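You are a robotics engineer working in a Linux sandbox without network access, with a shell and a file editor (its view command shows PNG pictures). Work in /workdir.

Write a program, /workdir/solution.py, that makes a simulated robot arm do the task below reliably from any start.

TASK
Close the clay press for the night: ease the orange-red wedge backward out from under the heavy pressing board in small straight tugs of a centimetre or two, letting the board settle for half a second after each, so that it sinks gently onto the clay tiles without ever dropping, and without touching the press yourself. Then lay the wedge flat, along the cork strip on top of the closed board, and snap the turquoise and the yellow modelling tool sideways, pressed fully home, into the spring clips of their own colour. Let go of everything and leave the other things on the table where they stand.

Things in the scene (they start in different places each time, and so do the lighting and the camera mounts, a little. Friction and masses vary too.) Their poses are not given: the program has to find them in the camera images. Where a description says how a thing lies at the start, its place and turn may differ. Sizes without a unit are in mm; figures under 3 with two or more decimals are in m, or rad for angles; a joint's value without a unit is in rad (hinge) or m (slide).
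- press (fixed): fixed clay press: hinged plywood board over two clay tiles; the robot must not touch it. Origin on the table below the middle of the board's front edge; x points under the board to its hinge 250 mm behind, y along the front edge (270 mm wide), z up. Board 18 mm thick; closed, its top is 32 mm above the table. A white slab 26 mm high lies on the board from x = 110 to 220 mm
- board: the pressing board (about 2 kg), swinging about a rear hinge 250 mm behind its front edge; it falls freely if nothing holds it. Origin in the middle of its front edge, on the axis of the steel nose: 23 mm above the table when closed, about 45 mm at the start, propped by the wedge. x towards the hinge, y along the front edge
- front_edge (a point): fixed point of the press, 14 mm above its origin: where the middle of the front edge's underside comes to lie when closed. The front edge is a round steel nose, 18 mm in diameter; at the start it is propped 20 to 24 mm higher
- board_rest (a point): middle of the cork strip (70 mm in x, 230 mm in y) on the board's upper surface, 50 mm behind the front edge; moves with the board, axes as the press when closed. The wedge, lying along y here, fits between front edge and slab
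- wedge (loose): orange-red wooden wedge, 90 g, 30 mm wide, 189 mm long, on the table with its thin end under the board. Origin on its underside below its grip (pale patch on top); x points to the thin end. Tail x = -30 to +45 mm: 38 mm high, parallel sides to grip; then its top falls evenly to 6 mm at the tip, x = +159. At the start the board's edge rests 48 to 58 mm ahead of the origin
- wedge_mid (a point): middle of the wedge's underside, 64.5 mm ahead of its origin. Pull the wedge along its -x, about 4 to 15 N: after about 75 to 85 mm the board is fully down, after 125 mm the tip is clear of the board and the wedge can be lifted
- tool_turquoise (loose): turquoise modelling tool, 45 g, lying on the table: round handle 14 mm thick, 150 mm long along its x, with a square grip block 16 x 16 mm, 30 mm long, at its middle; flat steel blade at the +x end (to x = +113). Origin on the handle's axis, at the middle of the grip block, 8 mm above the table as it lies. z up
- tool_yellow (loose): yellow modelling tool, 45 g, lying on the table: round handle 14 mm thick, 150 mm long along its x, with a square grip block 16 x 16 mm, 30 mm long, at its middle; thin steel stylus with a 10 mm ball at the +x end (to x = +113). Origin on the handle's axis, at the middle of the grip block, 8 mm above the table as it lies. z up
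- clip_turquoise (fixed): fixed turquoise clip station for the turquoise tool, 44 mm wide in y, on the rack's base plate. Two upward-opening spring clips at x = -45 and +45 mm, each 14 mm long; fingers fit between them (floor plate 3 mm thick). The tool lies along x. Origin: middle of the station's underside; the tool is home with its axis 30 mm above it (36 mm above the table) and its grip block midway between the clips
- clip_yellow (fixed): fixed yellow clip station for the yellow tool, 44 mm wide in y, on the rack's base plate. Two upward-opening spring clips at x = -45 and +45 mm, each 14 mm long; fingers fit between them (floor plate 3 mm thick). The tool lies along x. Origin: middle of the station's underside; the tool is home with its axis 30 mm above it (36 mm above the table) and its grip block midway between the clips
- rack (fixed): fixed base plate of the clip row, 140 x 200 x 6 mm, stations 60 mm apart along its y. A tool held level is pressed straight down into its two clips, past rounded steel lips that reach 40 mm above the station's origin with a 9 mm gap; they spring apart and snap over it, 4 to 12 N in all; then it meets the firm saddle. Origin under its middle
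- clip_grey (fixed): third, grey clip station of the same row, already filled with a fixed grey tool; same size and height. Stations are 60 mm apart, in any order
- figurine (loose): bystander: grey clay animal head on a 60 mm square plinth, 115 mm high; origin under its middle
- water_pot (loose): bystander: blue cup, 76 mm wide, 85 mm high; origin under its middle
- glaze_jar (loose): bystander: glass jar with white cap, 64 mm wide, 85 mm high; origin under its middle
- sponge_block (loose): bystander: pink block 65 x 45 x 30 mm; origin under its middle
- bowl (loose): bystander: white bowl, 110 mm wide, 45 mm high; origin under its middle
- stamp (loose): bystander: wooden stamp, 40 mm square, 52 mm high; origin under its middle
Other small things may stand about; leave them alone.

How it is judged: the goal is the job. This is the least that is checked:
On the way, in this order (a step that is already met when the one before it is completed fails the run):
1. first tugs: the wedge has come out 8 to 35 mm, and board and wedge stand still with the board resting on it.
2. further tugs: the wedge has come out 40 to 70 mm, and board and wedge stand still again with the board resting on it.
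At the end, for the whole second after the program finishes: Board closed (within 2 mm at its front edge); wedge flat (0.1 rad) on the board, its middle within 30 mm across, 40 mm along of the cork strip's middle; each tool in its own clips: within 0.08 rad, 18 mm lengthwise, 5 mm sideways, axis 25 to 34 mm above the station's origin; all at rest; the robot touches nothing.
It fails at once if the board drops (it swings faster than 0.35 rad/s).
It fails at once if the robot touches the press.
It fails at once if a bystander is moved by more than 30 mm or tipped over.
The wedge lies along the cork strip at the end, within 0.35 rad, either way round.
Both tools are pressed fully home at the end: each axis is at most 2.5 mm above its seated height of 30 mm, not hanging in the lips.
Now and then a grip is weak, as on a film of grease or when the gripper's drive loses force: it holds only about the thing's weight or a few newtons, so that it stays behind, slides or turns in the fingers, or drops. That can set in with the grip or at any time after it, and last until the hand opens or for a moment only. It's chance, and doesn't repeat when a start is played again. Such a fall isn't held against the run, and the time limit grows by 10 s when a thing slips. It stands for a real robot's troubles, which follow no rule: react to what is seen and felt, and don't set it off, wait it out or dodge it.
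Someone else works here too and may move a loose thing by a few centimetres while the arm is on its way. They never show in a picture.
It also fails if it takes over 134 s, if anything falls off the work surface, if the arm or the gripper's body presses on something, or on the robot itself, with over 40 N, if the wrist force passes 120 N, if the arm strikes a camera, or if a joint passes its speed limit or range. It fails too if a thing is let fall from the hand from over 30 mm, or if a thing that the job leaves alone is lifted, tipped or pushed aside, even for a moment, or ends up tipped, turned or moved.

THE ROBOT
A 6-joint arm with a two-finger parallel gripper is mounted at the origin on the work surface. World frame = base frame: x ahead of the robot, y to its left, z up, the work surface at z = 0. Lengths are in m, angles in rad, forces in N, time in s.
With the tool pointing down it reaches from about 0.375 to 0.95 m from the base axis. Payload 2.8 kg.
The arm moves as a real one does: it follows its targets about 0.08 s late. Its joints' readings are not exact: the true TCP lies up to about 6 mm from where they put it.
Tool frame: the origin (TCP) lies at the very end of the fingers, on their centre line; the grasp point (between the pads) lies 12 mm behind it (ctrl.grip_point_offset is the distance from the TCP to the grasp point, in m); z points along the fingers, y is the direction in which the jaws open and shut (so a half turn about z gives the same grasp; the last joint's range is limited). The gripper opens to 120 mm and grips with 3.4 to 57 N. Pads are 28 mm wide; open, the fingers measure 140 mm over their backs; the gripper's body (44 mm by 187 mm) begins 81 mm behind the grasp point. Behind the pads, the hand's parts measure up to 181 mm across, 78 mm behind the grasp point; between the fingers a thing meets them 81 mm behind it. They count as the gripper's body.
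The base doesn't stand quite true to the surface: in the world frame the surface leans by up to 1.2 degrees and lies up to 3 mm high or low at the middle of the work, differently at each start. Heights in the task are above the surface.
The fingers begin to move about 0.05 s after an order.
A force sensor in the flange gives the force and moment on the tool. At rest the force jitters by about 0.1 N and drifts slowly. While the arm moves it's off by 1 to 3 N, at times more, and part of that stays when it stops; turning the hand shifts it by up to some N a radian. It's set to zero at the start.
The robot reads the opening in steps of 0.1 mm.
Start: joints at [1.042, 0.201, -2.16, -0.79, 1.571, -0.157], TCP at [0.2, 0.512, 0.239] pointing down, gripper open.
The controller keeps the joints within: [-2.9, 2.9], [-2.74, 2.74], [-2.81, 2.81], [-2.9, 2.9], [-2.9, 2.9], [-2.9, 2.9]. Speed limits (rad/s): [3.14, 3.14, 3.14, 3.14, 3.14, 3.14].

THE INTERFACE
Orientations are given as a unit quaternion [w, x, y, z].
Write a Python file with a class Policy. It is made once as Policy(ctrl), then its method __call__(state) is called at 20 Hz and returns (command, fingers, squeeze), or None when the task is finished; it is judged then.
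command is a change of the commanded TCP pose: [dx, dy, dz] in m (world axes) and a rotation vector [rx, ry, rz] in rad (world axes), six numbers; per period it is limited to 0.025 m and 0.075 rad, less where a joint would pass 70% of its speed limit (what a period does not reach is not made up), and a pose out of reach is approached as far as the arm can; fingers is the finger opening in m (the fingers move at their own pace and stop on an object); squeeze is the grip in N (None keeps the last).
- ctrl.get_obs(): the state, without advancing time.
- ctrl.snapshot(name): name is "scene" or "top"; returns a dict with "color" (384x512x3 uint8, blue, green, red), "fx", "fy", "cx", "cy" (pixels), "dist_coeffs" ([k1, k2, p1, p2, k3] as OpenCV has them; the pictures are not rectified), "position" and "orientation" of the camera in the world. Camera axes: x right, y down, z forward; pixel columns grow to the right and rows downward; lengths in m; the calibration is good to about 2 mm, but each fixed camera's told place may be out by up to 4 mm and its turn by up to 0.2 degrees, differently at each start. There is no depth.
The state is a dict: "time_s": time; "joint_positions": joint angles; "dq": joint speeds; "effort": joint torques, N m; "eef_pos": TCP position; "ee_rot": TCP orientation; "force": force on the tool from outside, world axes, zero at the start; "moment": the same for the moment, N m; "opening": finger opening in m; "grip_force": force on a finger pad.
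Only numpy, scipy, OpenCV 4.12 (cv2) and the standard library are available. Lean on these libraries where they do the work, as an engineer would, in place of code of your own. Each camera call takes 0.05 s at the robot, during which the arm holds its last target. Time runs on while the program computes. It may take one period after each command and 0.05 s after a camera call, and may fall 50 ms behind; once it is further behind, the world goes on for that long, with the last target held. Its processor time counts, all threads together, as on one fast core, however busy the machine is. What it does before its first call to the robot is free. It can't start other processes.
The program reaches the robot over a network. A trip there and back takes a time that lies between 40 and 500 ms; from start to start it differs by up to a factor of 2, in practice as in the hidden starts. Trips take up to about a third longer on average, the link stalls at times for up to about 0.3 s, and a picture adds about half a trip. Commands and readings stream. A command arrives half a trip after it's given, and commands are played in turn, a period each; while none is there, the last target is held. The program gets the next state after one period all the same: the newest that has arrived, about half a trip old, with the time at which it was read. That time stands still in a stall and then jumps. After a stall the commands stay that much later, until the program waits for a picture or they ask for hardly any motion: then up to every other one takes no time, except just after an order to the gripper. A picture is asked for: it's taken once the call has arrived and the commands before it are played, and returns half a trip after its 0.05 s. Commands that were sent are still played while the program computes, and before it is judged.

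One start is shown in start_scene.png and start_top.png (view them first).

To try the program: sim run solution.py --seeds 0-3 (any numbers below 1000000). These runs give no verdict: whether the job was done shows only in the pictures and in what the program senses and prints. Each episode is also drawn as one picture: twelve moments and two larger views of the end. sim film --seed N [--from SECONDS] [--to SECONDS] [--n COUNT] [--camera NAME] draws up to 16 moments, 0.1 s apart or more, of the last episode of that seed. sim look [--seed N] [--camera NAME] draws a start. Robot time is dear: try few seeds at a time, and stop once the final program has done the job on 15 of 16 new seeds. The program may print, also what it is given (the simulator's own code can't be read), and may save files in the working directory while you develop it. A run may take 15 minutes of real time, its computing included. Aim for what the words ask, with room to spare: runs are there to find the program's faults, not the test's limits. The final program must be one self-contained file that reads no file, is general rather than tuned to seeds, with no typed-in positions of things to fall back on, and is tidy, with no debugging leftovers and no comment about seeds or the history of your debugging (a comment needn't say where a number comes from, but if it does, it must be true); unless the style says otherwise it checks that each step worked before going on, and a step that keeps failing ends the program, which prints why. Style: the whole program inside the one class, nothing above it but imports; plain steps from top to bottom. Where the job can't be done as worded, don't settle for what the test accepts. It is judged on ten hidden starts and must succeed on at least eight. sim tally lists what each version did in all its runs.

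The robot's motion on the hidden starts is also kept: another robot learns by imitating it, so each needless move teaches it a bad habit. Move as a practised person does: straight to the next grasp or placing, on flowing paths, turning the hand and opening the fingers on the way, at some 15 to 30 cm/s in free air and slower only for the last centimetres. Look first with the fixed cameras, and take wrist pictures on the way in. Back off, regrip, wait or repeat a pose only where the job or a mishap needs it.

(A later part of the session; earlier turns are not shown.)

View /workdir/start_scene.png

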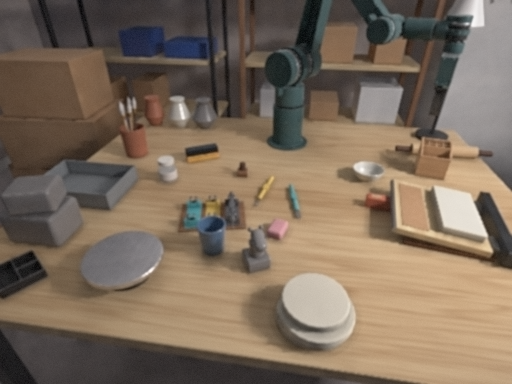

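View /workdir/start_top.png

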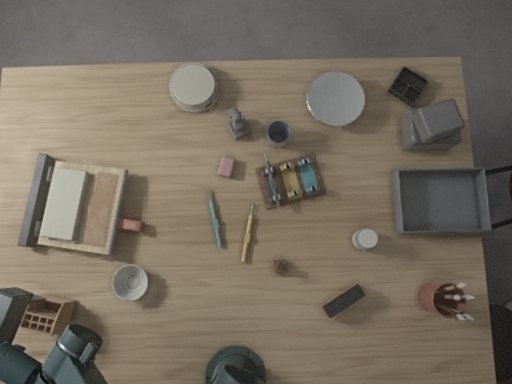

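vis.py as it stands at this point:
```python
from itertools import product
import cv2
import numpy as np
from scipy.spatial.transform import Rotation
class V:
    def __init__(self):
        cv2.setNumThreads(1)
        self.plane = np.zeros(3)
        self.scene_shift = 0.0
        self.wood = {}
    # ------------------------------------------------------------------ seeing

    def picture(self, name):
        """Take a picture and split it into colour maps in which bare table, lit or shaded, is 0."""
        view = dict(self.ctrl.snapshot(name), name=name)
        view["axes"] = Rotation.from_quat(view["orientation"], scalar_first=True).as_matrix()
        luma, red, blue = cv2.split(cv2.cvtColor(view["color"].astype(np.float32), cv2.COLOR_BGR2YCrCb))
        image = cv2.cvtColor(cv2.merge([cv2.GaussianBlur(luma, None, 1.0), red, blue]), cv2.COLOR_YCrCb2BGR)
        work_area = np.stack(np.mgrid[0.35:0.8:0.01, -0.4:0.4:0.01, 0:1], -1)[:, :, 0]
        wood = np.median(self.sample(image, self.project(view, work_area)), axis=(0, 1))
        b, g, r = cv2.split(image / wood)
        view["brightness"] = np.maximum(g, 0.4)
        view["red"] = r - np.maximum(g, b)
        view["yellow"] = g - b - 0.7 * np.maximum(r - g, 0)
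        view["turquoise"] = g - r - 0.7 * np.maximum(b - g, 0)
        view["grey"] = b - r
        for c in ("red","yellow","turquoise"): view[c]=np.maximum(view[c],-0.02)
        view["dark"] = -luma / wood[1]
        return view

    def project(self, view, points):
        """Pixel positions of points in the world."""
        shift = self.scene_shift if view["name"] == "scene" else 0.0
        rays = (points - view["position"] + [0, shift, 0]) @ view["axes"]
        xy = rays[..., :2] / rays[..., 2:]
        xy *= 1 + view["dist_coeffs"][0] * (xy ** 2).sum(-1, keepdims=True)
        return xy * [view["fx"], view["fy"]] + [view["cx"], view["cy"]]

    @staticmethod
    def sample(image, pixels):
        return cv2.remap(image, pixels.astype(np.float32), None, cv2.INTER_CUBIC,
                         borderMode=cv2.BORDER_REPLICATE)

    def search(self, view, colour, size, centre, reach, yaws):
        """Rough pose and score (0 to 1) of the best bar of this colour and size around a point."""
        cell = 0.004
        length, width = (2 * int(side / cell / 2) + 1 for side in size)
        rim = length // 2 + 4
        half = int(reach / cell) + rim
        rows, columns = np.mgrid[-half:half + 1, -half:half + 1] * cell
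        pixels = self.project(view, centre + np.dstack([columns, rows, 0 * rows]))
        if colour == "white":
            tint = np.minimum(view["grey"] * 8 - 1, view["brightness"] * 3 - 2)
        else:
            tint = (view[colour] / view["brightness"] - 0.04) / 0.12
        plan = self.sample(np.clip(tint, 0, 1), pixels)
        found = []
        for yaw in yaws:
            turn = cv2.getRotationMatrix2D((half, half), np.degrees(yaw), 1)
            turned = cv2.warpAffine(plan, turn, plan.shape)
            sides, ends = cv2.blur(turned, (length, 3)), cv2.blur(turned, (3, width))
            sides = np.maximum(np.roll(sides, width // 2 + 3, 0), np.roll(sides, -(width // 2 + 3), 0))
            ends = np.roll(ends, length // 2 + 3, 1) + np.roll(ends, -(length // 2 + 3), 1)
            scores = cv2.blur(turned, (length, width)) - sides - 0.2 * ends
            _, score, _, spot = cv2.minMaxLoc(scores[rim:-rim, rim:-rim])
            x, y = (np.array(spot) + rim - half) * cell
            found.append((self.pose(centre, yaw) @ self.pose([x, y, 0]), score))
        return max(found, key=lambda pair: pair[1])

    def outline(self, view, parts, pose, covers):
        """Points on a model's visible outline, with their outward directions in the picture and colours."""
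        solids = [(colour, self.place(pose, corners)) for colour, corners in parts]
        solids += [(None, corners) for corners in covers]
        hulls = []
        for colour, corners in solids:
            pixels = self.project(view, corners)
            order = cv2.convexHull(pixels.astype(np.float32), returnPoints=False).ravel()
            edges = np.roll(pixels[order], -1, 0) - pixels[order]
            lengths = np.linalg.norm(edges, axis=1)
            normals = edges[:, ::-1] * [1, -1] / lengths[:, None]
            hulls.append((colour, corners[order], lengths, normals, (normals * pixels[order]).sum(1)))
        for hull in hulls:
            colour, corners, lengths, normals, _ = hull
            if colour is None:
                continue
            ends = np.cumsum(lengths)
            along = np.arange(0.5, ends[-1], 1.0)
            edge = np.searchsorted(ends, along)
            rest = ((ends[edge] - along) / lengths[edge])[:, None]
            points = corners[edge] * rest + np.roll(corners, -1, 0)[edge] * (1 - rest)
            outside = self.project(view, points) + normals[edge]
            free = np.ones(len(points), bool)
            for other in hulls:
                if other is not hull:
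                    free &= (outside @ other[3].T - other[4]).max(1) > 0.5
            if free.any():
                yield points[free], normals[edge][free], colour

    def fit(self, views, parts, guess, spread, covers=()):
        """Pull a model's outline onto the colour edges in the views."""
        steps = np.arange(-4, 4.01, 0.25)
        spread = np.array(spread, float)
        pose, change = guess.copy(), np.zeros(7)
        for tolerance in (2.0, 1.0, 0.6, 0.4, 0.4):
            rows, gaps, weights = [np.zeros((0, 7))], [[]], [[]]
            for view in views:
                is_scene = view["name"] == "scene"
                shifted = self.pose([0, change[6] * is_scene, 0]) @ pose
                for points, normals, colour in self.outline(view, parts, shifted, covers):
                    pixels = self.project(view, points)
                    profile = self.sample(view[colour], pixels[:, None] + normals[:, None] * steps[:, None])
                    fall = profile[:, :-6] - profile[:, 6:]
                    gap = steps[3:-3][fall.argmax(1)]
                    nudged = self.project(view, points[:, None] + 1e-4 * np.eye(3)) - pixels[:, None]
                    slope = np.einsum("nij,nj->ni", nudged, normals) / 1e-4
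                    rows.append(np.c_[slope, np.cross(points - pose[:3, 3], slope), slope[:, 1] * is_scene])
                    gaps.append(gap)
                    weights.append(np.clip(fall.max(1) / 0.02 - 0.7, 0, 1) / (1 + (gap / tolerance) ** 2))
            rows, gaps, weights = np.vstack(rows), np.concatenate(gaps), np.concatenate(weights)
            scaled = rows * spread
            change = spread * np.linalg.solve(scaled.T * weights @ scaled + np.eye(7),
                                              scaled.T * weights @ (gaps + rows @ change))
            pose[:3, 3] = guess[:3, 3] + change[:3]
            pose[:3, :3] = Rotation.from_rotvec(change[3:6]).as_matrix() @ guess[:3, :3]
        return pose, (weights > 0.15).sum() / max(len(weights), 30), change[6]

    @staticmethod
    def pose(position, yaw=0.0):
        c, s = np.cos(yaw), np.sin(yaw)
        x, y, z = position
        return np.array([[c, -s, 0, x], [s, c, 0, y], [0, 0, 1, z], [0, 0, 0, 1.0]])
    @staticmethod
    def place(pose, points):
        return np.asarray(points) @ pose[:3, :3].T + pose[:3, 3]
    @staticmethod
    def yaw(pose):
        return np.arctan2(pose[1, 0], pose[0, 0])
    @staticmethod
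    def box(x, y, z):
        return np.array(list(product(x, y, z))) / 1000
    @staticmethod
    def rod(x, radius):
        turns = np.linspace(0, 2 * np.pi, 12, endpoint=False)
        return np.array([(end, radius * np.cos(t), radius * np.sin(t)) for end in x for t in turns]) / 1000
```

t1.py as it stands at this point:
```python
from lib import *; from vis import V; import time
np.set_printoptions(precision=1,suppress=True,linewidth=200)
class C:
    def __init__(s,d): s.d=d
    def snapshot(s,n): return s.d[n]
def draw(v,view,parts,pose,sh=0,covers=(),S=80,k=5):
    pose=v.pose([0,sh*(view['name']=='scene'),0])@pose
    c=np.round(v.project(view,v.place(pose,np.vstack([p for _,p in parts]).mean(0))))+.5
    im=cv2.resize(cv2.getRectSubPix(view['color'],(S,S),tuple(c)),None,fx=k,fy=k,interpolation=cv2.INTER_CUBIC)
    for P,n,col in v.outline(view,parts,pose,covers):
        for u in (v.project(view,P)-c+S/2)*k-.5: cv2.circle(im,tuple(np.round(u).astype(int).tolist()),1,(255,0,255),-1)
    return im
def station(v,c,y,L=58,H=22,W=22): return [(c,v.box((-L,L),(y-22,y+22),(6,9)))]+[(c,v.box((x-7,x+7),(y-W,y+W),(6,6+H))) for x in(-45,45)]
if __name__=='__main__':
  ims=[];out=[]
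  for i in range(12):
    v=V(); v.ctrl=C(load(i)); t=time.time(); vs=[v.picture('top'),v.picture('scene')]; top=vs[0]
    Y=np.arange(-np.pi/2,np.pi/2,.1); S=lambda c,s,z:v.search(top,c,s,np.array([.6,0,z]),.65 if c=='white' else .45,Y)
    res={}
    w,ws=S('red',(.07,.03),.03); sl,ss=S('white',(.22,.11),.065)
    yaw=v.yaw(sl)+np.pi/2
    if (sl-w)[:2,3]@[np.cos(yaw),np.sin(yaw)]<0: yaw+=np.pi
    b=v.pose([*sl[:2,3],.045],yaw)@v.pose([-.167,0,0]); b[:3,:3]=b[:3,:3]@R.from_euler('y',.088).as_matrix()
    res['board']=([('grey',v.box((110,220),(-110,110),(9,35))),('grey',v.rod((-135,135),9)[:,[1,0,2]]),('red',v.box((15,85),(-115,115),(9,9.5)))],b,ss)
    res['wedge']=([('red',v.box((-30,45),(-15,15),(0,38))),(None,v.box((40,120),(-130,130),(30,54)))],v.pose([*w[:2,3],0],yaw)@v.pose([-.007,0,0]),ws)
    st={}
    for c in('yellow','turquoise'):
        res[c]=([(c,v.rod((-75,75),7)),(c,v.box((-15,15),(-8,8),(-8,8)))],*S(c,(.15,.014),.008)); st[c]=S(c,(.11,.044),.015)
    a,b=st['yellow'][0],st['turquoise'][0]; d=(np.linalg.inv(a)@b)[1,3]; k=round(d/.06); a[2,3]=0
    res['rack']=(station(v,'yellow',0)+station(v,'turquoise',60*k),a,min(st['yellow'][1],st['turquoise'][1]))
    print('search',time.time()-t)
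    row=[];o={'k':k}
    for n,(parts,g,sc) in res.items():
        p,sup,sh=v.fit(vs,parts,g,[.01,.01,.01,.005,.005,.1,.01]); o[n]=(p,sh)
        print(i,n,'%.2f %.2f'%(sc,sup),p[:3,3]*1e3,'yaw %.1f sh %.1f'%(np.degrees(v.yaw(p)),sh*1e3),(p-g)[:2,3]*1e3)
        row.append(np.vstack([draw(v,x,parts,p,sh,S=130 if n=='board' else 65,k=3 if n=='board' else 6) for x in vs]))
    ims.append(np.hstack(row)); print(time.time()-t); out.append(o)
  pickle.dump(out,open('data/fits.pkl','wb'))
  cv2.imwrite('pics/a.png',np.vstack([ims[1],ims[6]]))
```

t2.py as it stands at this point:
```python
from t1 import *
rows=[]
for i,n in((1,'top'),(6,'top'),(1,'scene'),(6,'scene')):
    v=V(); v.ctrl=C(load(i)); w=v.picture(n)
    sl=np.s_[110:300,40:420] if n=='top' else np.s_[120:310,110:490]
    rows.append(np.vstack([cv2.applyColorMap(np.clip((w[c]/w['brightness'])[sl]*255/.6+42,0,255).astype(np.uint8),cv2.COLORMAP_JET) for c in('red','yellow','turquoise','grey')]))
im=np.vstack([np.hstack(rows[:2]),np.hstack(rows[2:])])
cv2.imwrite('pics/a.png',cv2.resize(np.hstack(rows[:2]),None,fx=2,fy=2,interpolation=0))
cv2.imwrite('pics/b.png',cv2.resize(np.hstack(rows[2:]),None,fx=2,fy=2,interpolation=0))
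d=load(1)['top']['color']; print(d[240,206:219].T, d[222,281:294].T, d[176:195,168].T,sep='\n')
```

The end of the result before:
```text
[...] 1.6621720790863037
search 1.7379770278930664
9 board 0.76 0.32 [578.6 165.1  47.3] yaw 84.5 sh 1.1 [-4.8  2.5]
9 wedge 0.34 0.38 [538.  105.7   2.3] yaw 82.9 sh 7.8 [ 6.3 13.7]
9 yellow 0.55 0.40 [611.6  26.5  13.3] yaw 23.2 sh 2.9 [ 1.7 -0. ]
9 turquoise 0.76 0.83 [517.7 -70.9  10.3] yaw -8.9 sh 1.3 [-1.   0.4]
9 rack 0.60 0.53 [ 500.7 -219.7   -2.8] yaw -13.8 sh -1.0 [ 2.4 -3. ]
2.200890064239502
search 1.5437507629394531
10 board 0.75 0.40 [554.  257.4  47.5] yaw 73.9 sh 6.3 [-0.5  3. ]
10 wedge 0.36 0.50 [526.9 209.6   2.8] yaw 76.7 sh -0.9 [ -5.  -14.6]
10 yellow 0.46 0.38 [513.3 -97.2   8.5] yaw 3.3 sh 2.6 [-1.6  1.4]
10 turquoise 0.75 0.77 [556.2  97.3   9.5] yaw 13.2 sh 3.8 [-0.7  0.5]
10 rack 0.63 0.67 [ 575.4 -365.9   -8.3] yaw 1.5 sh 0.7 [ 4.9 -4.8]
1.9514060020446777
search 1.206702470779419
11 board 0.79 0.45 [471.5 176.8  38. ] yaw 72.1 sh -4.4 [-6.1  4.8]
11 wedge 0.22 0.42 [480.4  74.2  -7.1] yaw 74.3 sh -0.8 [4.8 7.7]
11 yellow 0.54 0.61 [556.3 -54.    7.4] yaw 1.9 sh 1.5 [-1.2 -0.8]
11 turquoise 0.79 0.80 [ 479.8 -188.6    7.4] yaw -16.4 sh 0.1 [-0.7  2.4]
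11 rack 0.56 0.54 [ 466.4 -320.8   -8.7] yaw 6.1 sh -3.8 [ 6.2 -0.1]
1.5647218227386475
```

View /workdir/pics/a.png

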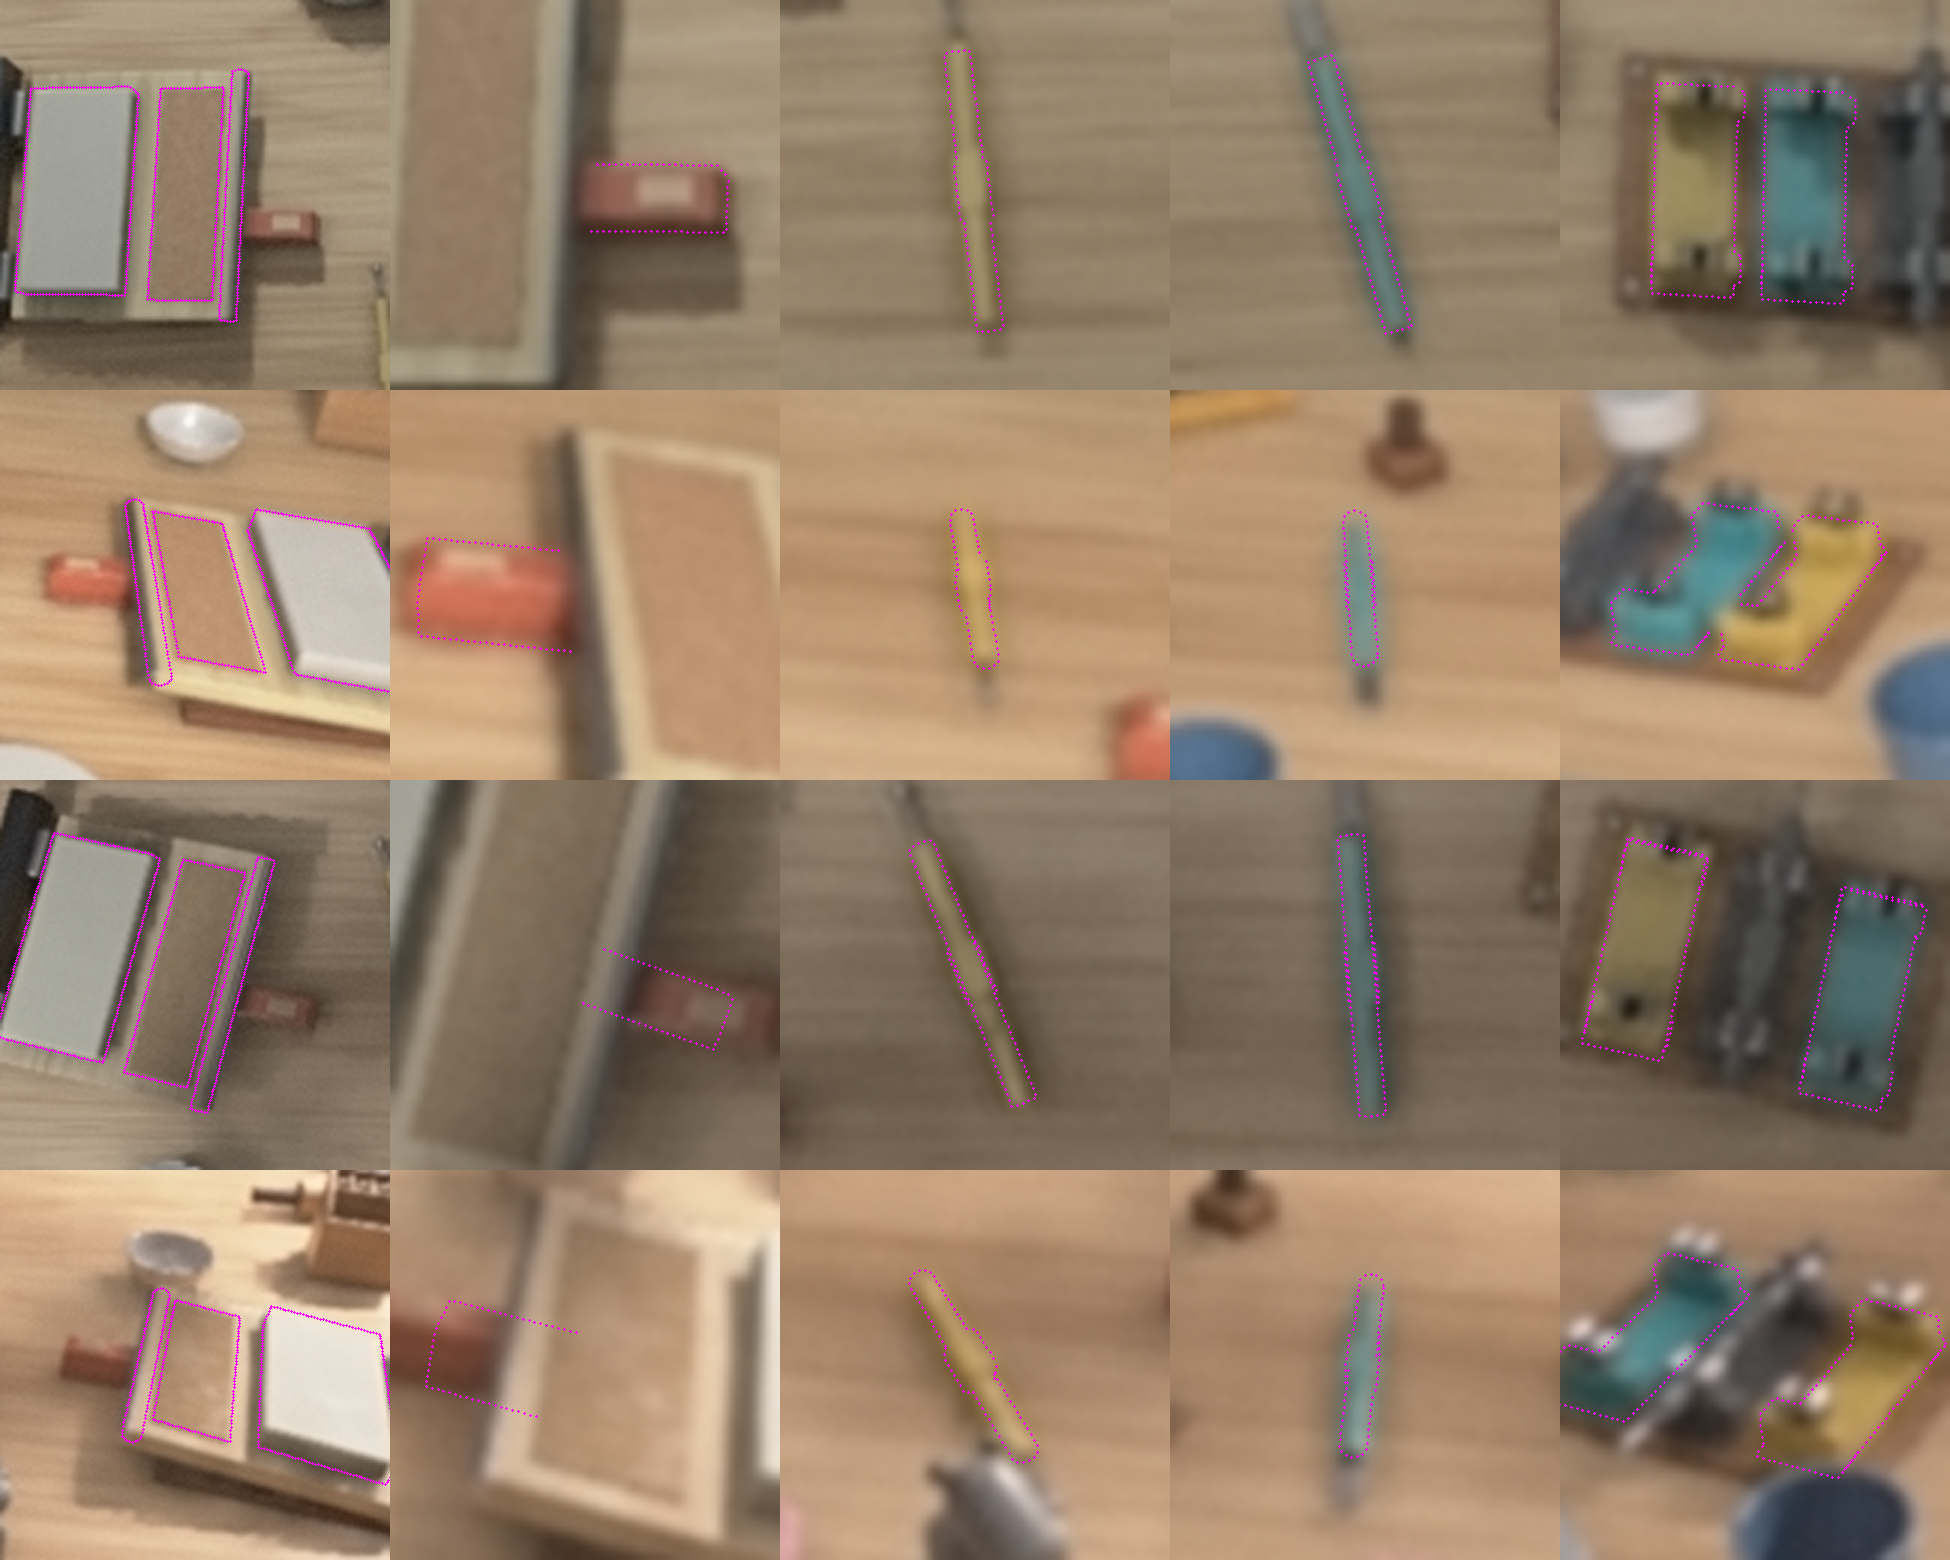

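```bash
cd /workdir; python3 - <<'E'
s=open('vis.py').read()
s=s.replace('''        for hull in hulls:
            colour, corners, lengths, normals, _ = hull
''','''        for index, (colour, corners, lengths, normals, _) in enumerate(hulls):
''').replace('''            for other in hulls:
                if other is not hull:
                    free &=''','''            for other in [hull for hull in hulls[:index] if hull[0] == colour] + hulls[index + 1:]:
                    free &=''')
open('vis.py','w').write(s)
E
cat > t3.py <<'E'
from t1 import *
F=pickle.load(open('data/fits.pkl','rb')); ims=[]; A=[]
sp=[.01,.01,.01,.005,.005,.1,.01]
for i in range(12):
    v=V(); v.ctrl=C(load(i)); vs=[v.picture('top'),v.picture('scene')]; top=vs[0]
    k=F[i]['k']; a=F[i]['rack'][0]; a=v.pose([*a[:2,3],0],v.yaw(a))
    c=[k//2] if abs(k)==2 else [-k,2*k]
    g=max(c,key=lambda j:v.sample(top['grey']/top['brightness'],v.project(top,v.place(a,[[[0,.06*j,.02]]])))[0,0])
    m=(k+g)/3; a=a@v.pose([0,.06*m,0])
    plate=[('dark',v.box((-70,70),(-100,100),(0,6)))]
    none=sum([station(v,None,60*j) for j in(-1,0,1)],[])+[(None,v.box((-75,85),(60*(g-m)-8,60*(g-m)+8),(28,44)))]
    p,sup,sh=v.fit(vs,plate+none,a,sp)
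    A.append((v,vs,p,sh,-60*m,60*(k-m)))
    b=F[i]['board'][0]
    pc,sc,shc=v.fit(vs,[('red',v.box((15,85),(-115,115),(9,9.5)))],b,sp)
    for w in vs:
        bb,gg,rr=cv2.split(w['color'].astype(np.float32)); w['cork']=(rr-gg)/cv2.GaussianBlur(gg,None,1)*1.5
    pk,sk,shk=v.fit(vs,[('cork',v.box((15,85),(-115,115),(9,9.5)))],b,sp)
    ps,ss,shs=v.fit(vs,[('grey',v.box((110,220),(-110,110),(9,35)))],b,sp)
    print(i,'plate %.2f'%sup,p[:3,3]*1e3,'%.1f'%(sh*1e3),'| cork %.2f'%sk,pk[:3,3]*1e3,'%.1f'%(shk*1e3),'| slab %.2f'%ss,(ps-pk)[:3,3]*1e3,'%.1f'%(shs*1e3))
    ims.append(np.vstack([draw(v,x,plate+none,p,sh,S=80,k=4) for x in vs]))
for L,H in((58,22),(55,22),(58,16),(55,16),(55,19),(52,19),(55,13)):
    o=[]
    for v,vs,p,sh,y1,y2 in A:
        q,sup,s2=v.fit(vs,station(v,'yellow',y1,L,H)+station(v,'turquoise',y2,L,H),p,sp); o.append([*(q-p)[:3,3]*1e3,(s2-sh)*1e3,np.degrees(v.yaw(q)-v.yaw(p)),sup*100])
    print(L,H,np.mean(o,0),np.std(o,0))
cv2.imwrite('pics/a.png',np.vstack([np.hstack(ims[:6]),np.hstack(ims[6:])]))
E
OPENBLAS_NUM_THREADS=1 python3 t3.py
```

View /workdir/pics/a.png

```text
0 plate 0.80 [ 560.6 -233.6    8.2] 0.9 | cork 0.87 [493.5 297.   62.1] 0.3 | slab 0.62 [  4.6   8.1 -16.2] -1.7
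1 plate 0.96 [ 540.6 -371.7   -7.3] -7.5 | cork 0.92 [612.3 246.   37.2] -6.8 | slab 0.48 [-0.8  0.8  3.1] 2.7
2 plate 0.92 [ 471.5 -379.7   -4.8] 6.9 | cork 0.85 [577.  159.   50.9] 0.7 | slab 0.33 [ 8.8  4.4 -2.1] -0.7
3 plate 0.98 [ 496.1 -382.6   -4.6] 3.6 | cork 0.84 [576.6 288.9  44. ] 2.5 | slab 0.51 [  5.1   8.  -12.5] 2.1
4 plate 0.91 [ 485.7 -260.6    3.6] 1.0 | cork 0.75 [504.8 311.9  48.7] 2.2 | slab 0.46 [  4.4   5.8 -14.4] 3.5
5 plate 0.95 [ 554.9 -370.9   -7.5] -3.6 | cork 0.74 [609.4 285.5  50.8] -0.9 | slab 0.43 [-3.2  1.6  2.2] 0.4
6 plate 0.73 [ 615.5 -264.4   -3. ] 1.7 | cork 0.90 [507.6 258.   45.9] 1.4 | slab 0.46 [-3.8  1.1  1.7] 5.5
7 plate 0.84 [ 643.5 -268.     0. ] 3.4 | cork 0.77 [508.  394.1  55.6] 4.5 | slab 0.51 [  2.6  11.7 -16.3] 5.5
8 plate 0.84 [ 481.1 -372.4   -3. ] 3.5 | cork 0.89 [522.7 248.   39. ] 0.4 | slab 0.49 [-3.5  3.   0.8] -0.6
9 plate 0.81 [ 507.8 -223.5    2.6] 5.1 | cork 0.82 [575.8 161.9  46.3] 0.8 | slab 0.34 [-1.   4.   0.4] -0.2
10 plate 0.80 [ 579.  -307.4   -4.4] 5.6 | cork 0.91 [555.4 254.   46.1] 3.1 | slab 0.54 [-1.6  2.5  1.3] 7.3
11 plate 0.95 [ 478.7 -379.6   -2.5] -2.0 | cork 0.77 [471.6 173.8  39. ] -2.9 | slab 0.61 [ 0.2  2.6 -1.1] -4.3
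58 22 [-3.1  0.5 -3.7 -2.7 -0.1 54.1] [1.  1.2 1.2 1.4 0.9 6.6]
55 22 [-6.1  0.1 -6.6 -4.2 -0.  53.4] [1.6 1.5 1.5 1.6 1.1 5.1]
58 16 [-3.   0.9 -0.6 -1.9 -0.  54. ] [1.  1.  1.1 1.4 0.9 5.4]
55 16 [-6.4  0.5 -3.9 -3.6  0.1 51.8] [1.7 1.3 1.8 1.5 1.2 4.6]
55 19 [-6.3  0.3 -5.2 -3.8  0.1 53.5] [1.7 1.4 1.7 1.5 1.2 5.4]
52 19 [-7.5 -0.  -7.7 -4.7  0.  55.7] [1.5 1.5 1.6 1.7 1.  4.6]
55 13 [-6.5  0.5 -3.4 -3.4  0.1 49.9] [1.5 1.3 1.9 1.5 1.2 4. ]
```

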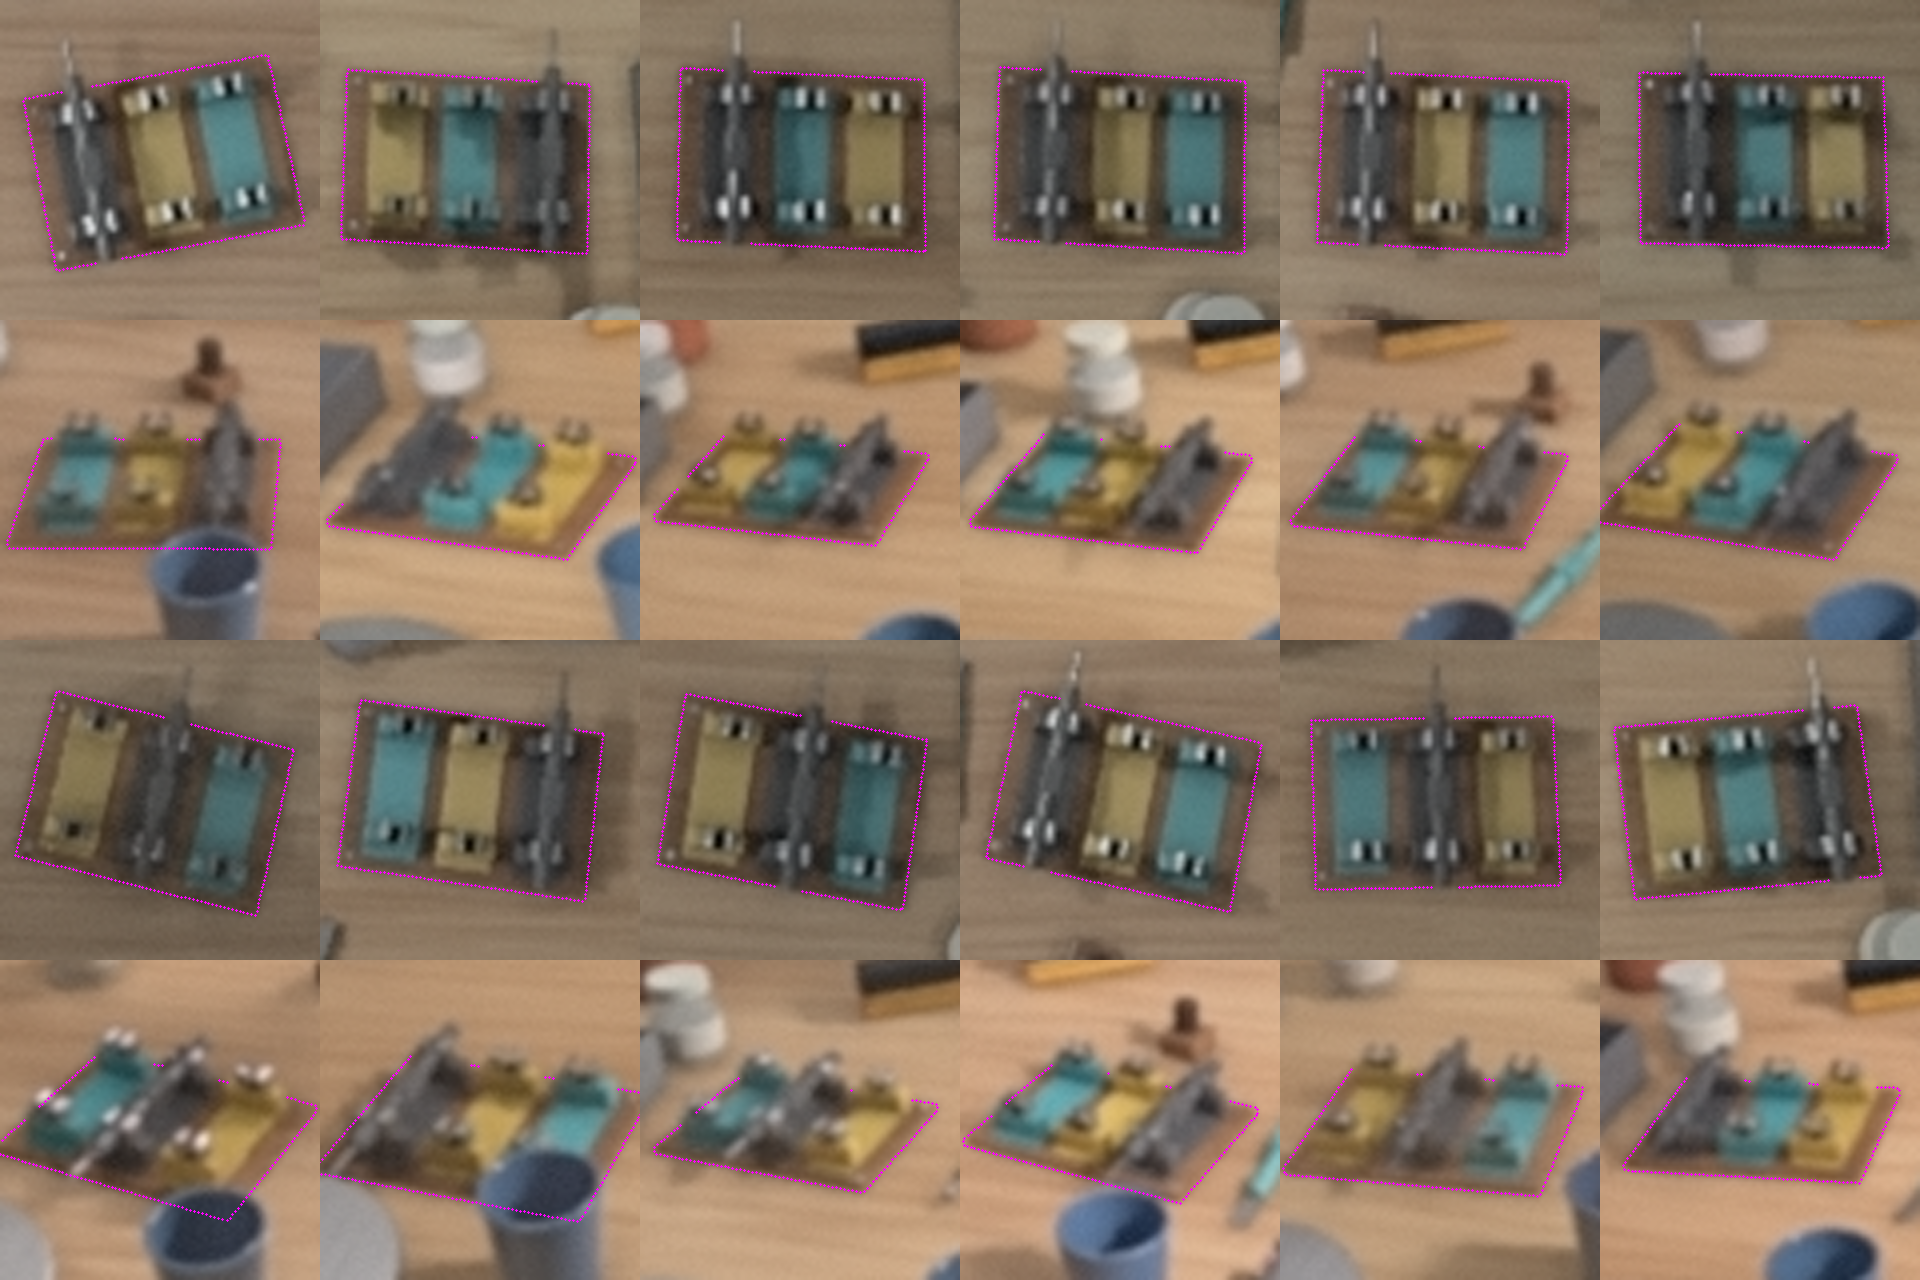

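```bash
cd /workdir; cat >> t3.py <<'E'
ims=[]
for i,(v,vs,p,sh,y1,y2) in enumerate(A):
    sp=[.01,.01,.01,.03,.03,.1,.01]; none=sum([station(v,None,60*j) for j in(-1,0,1)],[])
    q=v.fit(vs,plate+none,p,sp)[0]; b,_,sb=v.fit(vs,[('cork',v.box((15,85),(-115,115),(9,9.5)))],F[i]['board'][0],sp)
    v.scene_shift=sb; z=b[2,3]-.046; yaw=v.yaw(b); pr=v.pose([*b[:2,3],z],yaw)
    ys=np.arange(-.12,.12,.002); P=np.stack(np.broadcast_arrays(np.arange(-.075,-.02,.005)[None],ys[:,None],.02),-1)
    sc=cv2.GaussianBlur(v.sample(vs[0]['red'],v.project(vs[0],v.place(pr,P))).mean(1),None,4)
    g=pr@v.pose([-.053,ys[sc.argmax()],0])
    W=[('red',np.vstack([v.box((-30,45),(-15,15),(0,38)),v.box((159,),(-15,15),(0,6))]))]; cov=[v.place(pr,v.box((-12,250),(-135,135),(0,54)))]
    w,sup,_=v.fit(vs,W,g,[.01,.01,.005,0,0,.1,0],cov); e=np.linalg.inv(pr)@w
    print(i,'slope plate',-q[:2,2]*1e3,'cork along %.1f'%(-b[2,1]*1e3),'| wedge %.2f'%sup,e[:3,3]*1e3,'%.1f'%np.degrees(v.yaw(e)))
    ims.append(np.vstack([draw(v,x,W,w,0,cov,S=40,k=4) for x in vs]))
top=np.hstack(ims)
L,P=pickle.load(open('data/probe.pkl','rb')); ims=[]
for d in P[1:]:
    v=V(); v.scene_shift=-.007; v.ctrl=C(d); vs=[v.picture('top'),v.picture('scene')]; s=d['st']; o=s['opening']*500
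    g=v.pose(s['eef_pos']); g[:3,:3]=R.from_quat(s['ee_rot'],scalar_first=True).as_matrix()@np.diag([1,-1,-1])
    H=[('dark',v.box((-14,14),(k*o,k*(o+7)),(0,93))) for k in(-1,1)]+[('dark',v.box((-22,22),(-93.5,93.5),(93,165)))]
    h,sup,_=v.fit(vs,H,g,[.01,.01,.01,0,0,0,0]); print('%.2f'%sup,(h-g)[:3,3]*1e3)
    ims.append(np.vstack([draw(v,x,H,h,S=96,k=5) for x in vs]))
cv2.imwrite('pics/a.png',np.vstack([top,np.hstack([ims[i] for i in(0,1,4,6)])]))
E
OPENBLAS_NUM_THREADS=1 python3 t3.py | tail -19
```

View /workdir/pics/a.png

```text
0 slope plate [14.2 16.8] cork along 8.8 | wedge 0.60 [-46.1   6.    1.6] -4.1
1 slope plate [-16.2  -2.2] cork along -7.7 | wedge 0.79 [-52.4  30.4   1.4] 1.5
2 slope plate [11.3 21.7] cork along 17.1 | wedge 0.68 [-47.2 -28.4   0.4] 1.2
3 slope plate [27.9 14.2] cork along 28.4 | wedge 0.67 [-51.   -3.    1.1] 3.7
4 slope plate [-2.4  8.3] cork along 6.1 | wedge 0.66 [-52.4  22.9   2.4] 0.3
5 slope plate [-6.  11.7] cork along -10.4 | wedge 0.74 [-52.6  -6.8   2.4] -1.0
6 slope plate [-7.7 -5.5] cork along -6.9 | wedge 0.62 [-50.4  15.    2.2] -0.2
7 slope plate [1.3 9.4] cork along 8.8 | wedge 0.51 [-45.5 -47.6   2.9] 0.7
8 slope plate [ 2.7 -9.2] cork along 5.4 | wedge 0.60 [-53.2  -3.9   0.8] -0.8
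9 slope plate [-3.6 -6. ] cork along 12.6 | wedge 0.67 [-46.5  31.7   1.8] -0.9
10 slope plate [-10.2  -0.6] cork along -2.9 | wedge 0.50 [-54.1  19.9  -0.5] 1.6
11 slope plate [ 6.  -8.3] cork along 12.4 | wedge 0.63 [-46.9 -40.9   2.6] -0.4
0.54 [2.4 8.1 0.4]
0.62 [2.4 6.7 1.6]
0.50 [2.2 7.2 6.6]
0.56 [2.2 7.1 7.1]
0.46 [ 2.2  2.3 -0.5]
0.39 [1.5 3.1 5.4]
0.56 [2.5 2.2 2.9]
```

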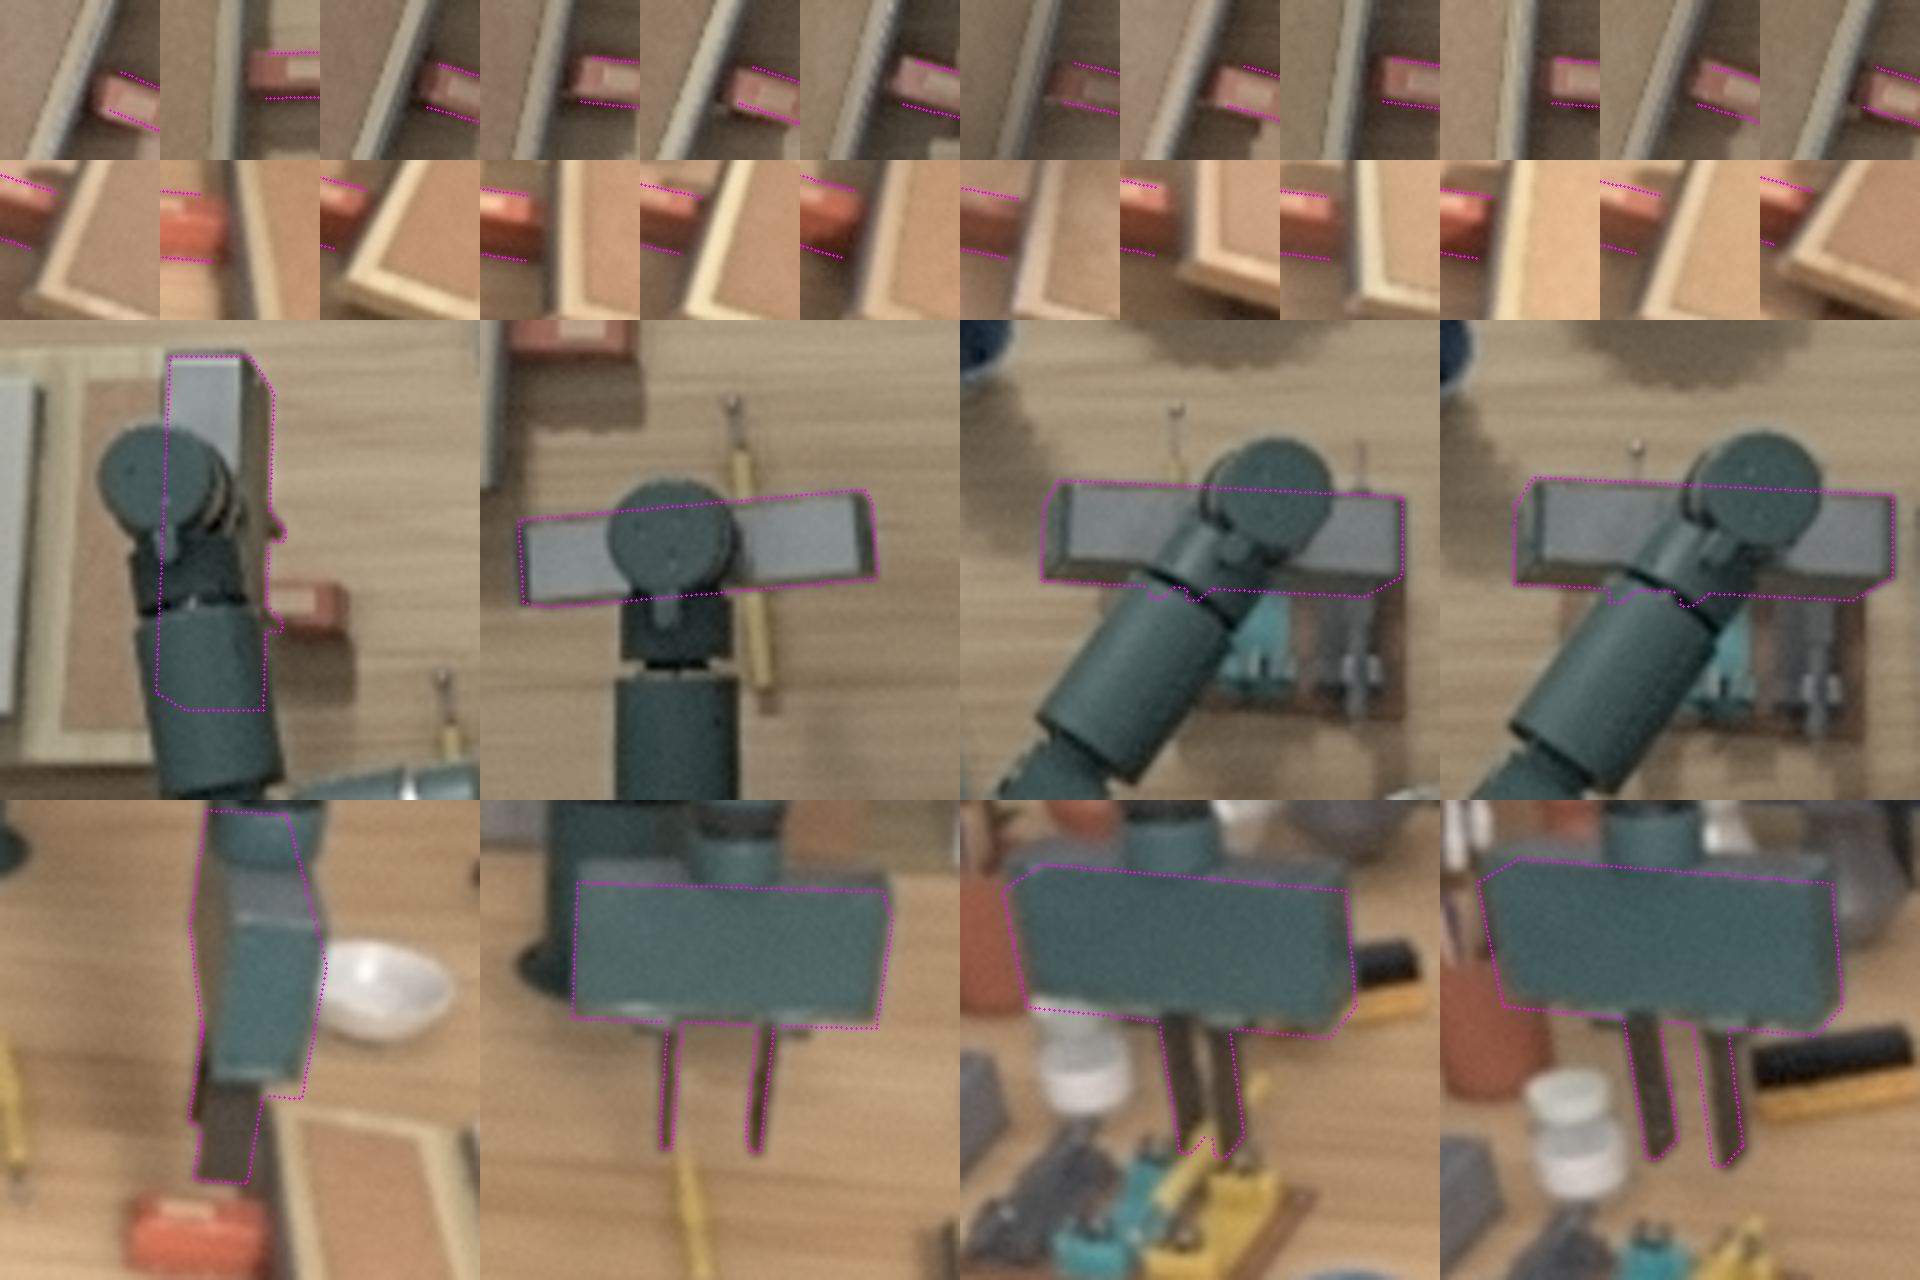

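```bash
cd /workdir; sed -i 's/(weights > 0.15).sum() \/ max/weights.sum() \/ max/' vis.py; cat > t4.py <<'E'
from t1 import *
L,P=pickle.load(open('data/probe.pkl','rb')); D=[]
for d in P[1:]:
    v=V(); v.scene_shift=-.007; v.ctrl=C(d); vs=[v.picture('top'),v.picture('scene')]; s=d['st']; o=s['opening']*500
    g=v.pose(s['eef_pos']); g[:3,:3]=R.from_quat(s['ee_rot'],scalar_first=True).as_matrix()@np.diag([1,-1,-1]); D.append((v,vs,g,o))
    for w in vs: w['dark']=w['dark']*.4
def H(x,o):
    t,t2,i2,zb,wb,lb,zm,wm,lm,zt,wt,lt,fw=x
    return [('dark',np.vstack([v.box((-fw,fw),(k*o,k*(o+t)),(0,)),v.box((-14,14),(k*(o+i2),k*(o+t2)),(96,))])) for k in(-1,1)]+[('dark',np.vstack([v.box((-w,w),(-l,l),(z,)) for z,w,l in((zb,wb,lb),(zm,wm,lm),(zt,wt,lt))]))]
def ev(x): return [v.fit(vs,H(x,o),v.pose([.002,.005,0])@g,[.01,.01,.01,0,0,0,0]) for v,vs,g,o in D]
x=np.array([7,9,1,96,17,91,130,22,93.5,173,22,93.5,14.]); best=sum(r[1] for r in ev(x))
for st in(3,2,2,1,1):
  for j in range(len(x)):
    for s in(st,-st):
        y=x.copy(); y[j]+=s*(4 if j==6 else 1); q=sum(r[1] for r in ev(y))
        if q>best: best,x=q,y; break
  print(x,best/7)
ims=[]
for (v,vs,g,o),(h,sup,_) in zip(D,ev(x)):
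    print('%.2f'%sup,(h-g)[:3,3]*1e3); ims.append(np.vstack([draw(v,w,H(x,o),h,S=96,k=5) for w in vs]))
cv2.imwrite('pics/a.png',np.hstack([ims[i] for i in(0,1,2,4)]))
E
OPENBLAS_NUM_THREADS=1 python3 t4.py
```

View /workdir/pics/a.png

```text
[ 10.    9.    4.   93.   20.   94.  118.   19.   93.5 176.   22.   90.5  11. ] 0.37357137141005264
[ 10.   11.    6.   93.   22.   94.  118.   19.   91.5 176.   22.   92.5  11. ] 0.3873037303710097
[ 10.   11.    6.   95.   22.   92.  118.   19.   93.5 178.   22.   92.5  13. ] 0.4123863755431375
[  9.   11.    6.   96.   22.   92.  122.   20.   92.5 178.   22.   92.5  13. ] 0.4248400685784551
[  9.   11.    5.   96.   22.   92.  118.   20.   92.5 178.   22.   92.5  13. ] 0.42527405100670185
0.45 [2.6 7.6 3. ]
0.46 [1.8 6.9 1.4]
0.41 [1.8 6.9 1.7]
0.47 [2.2 6.9 1.8]
0.39 [0.4 3.8 2.1]
0.38 [1.5 4.1 2.7]
0.42 [0.7 3.5 1.9]
```

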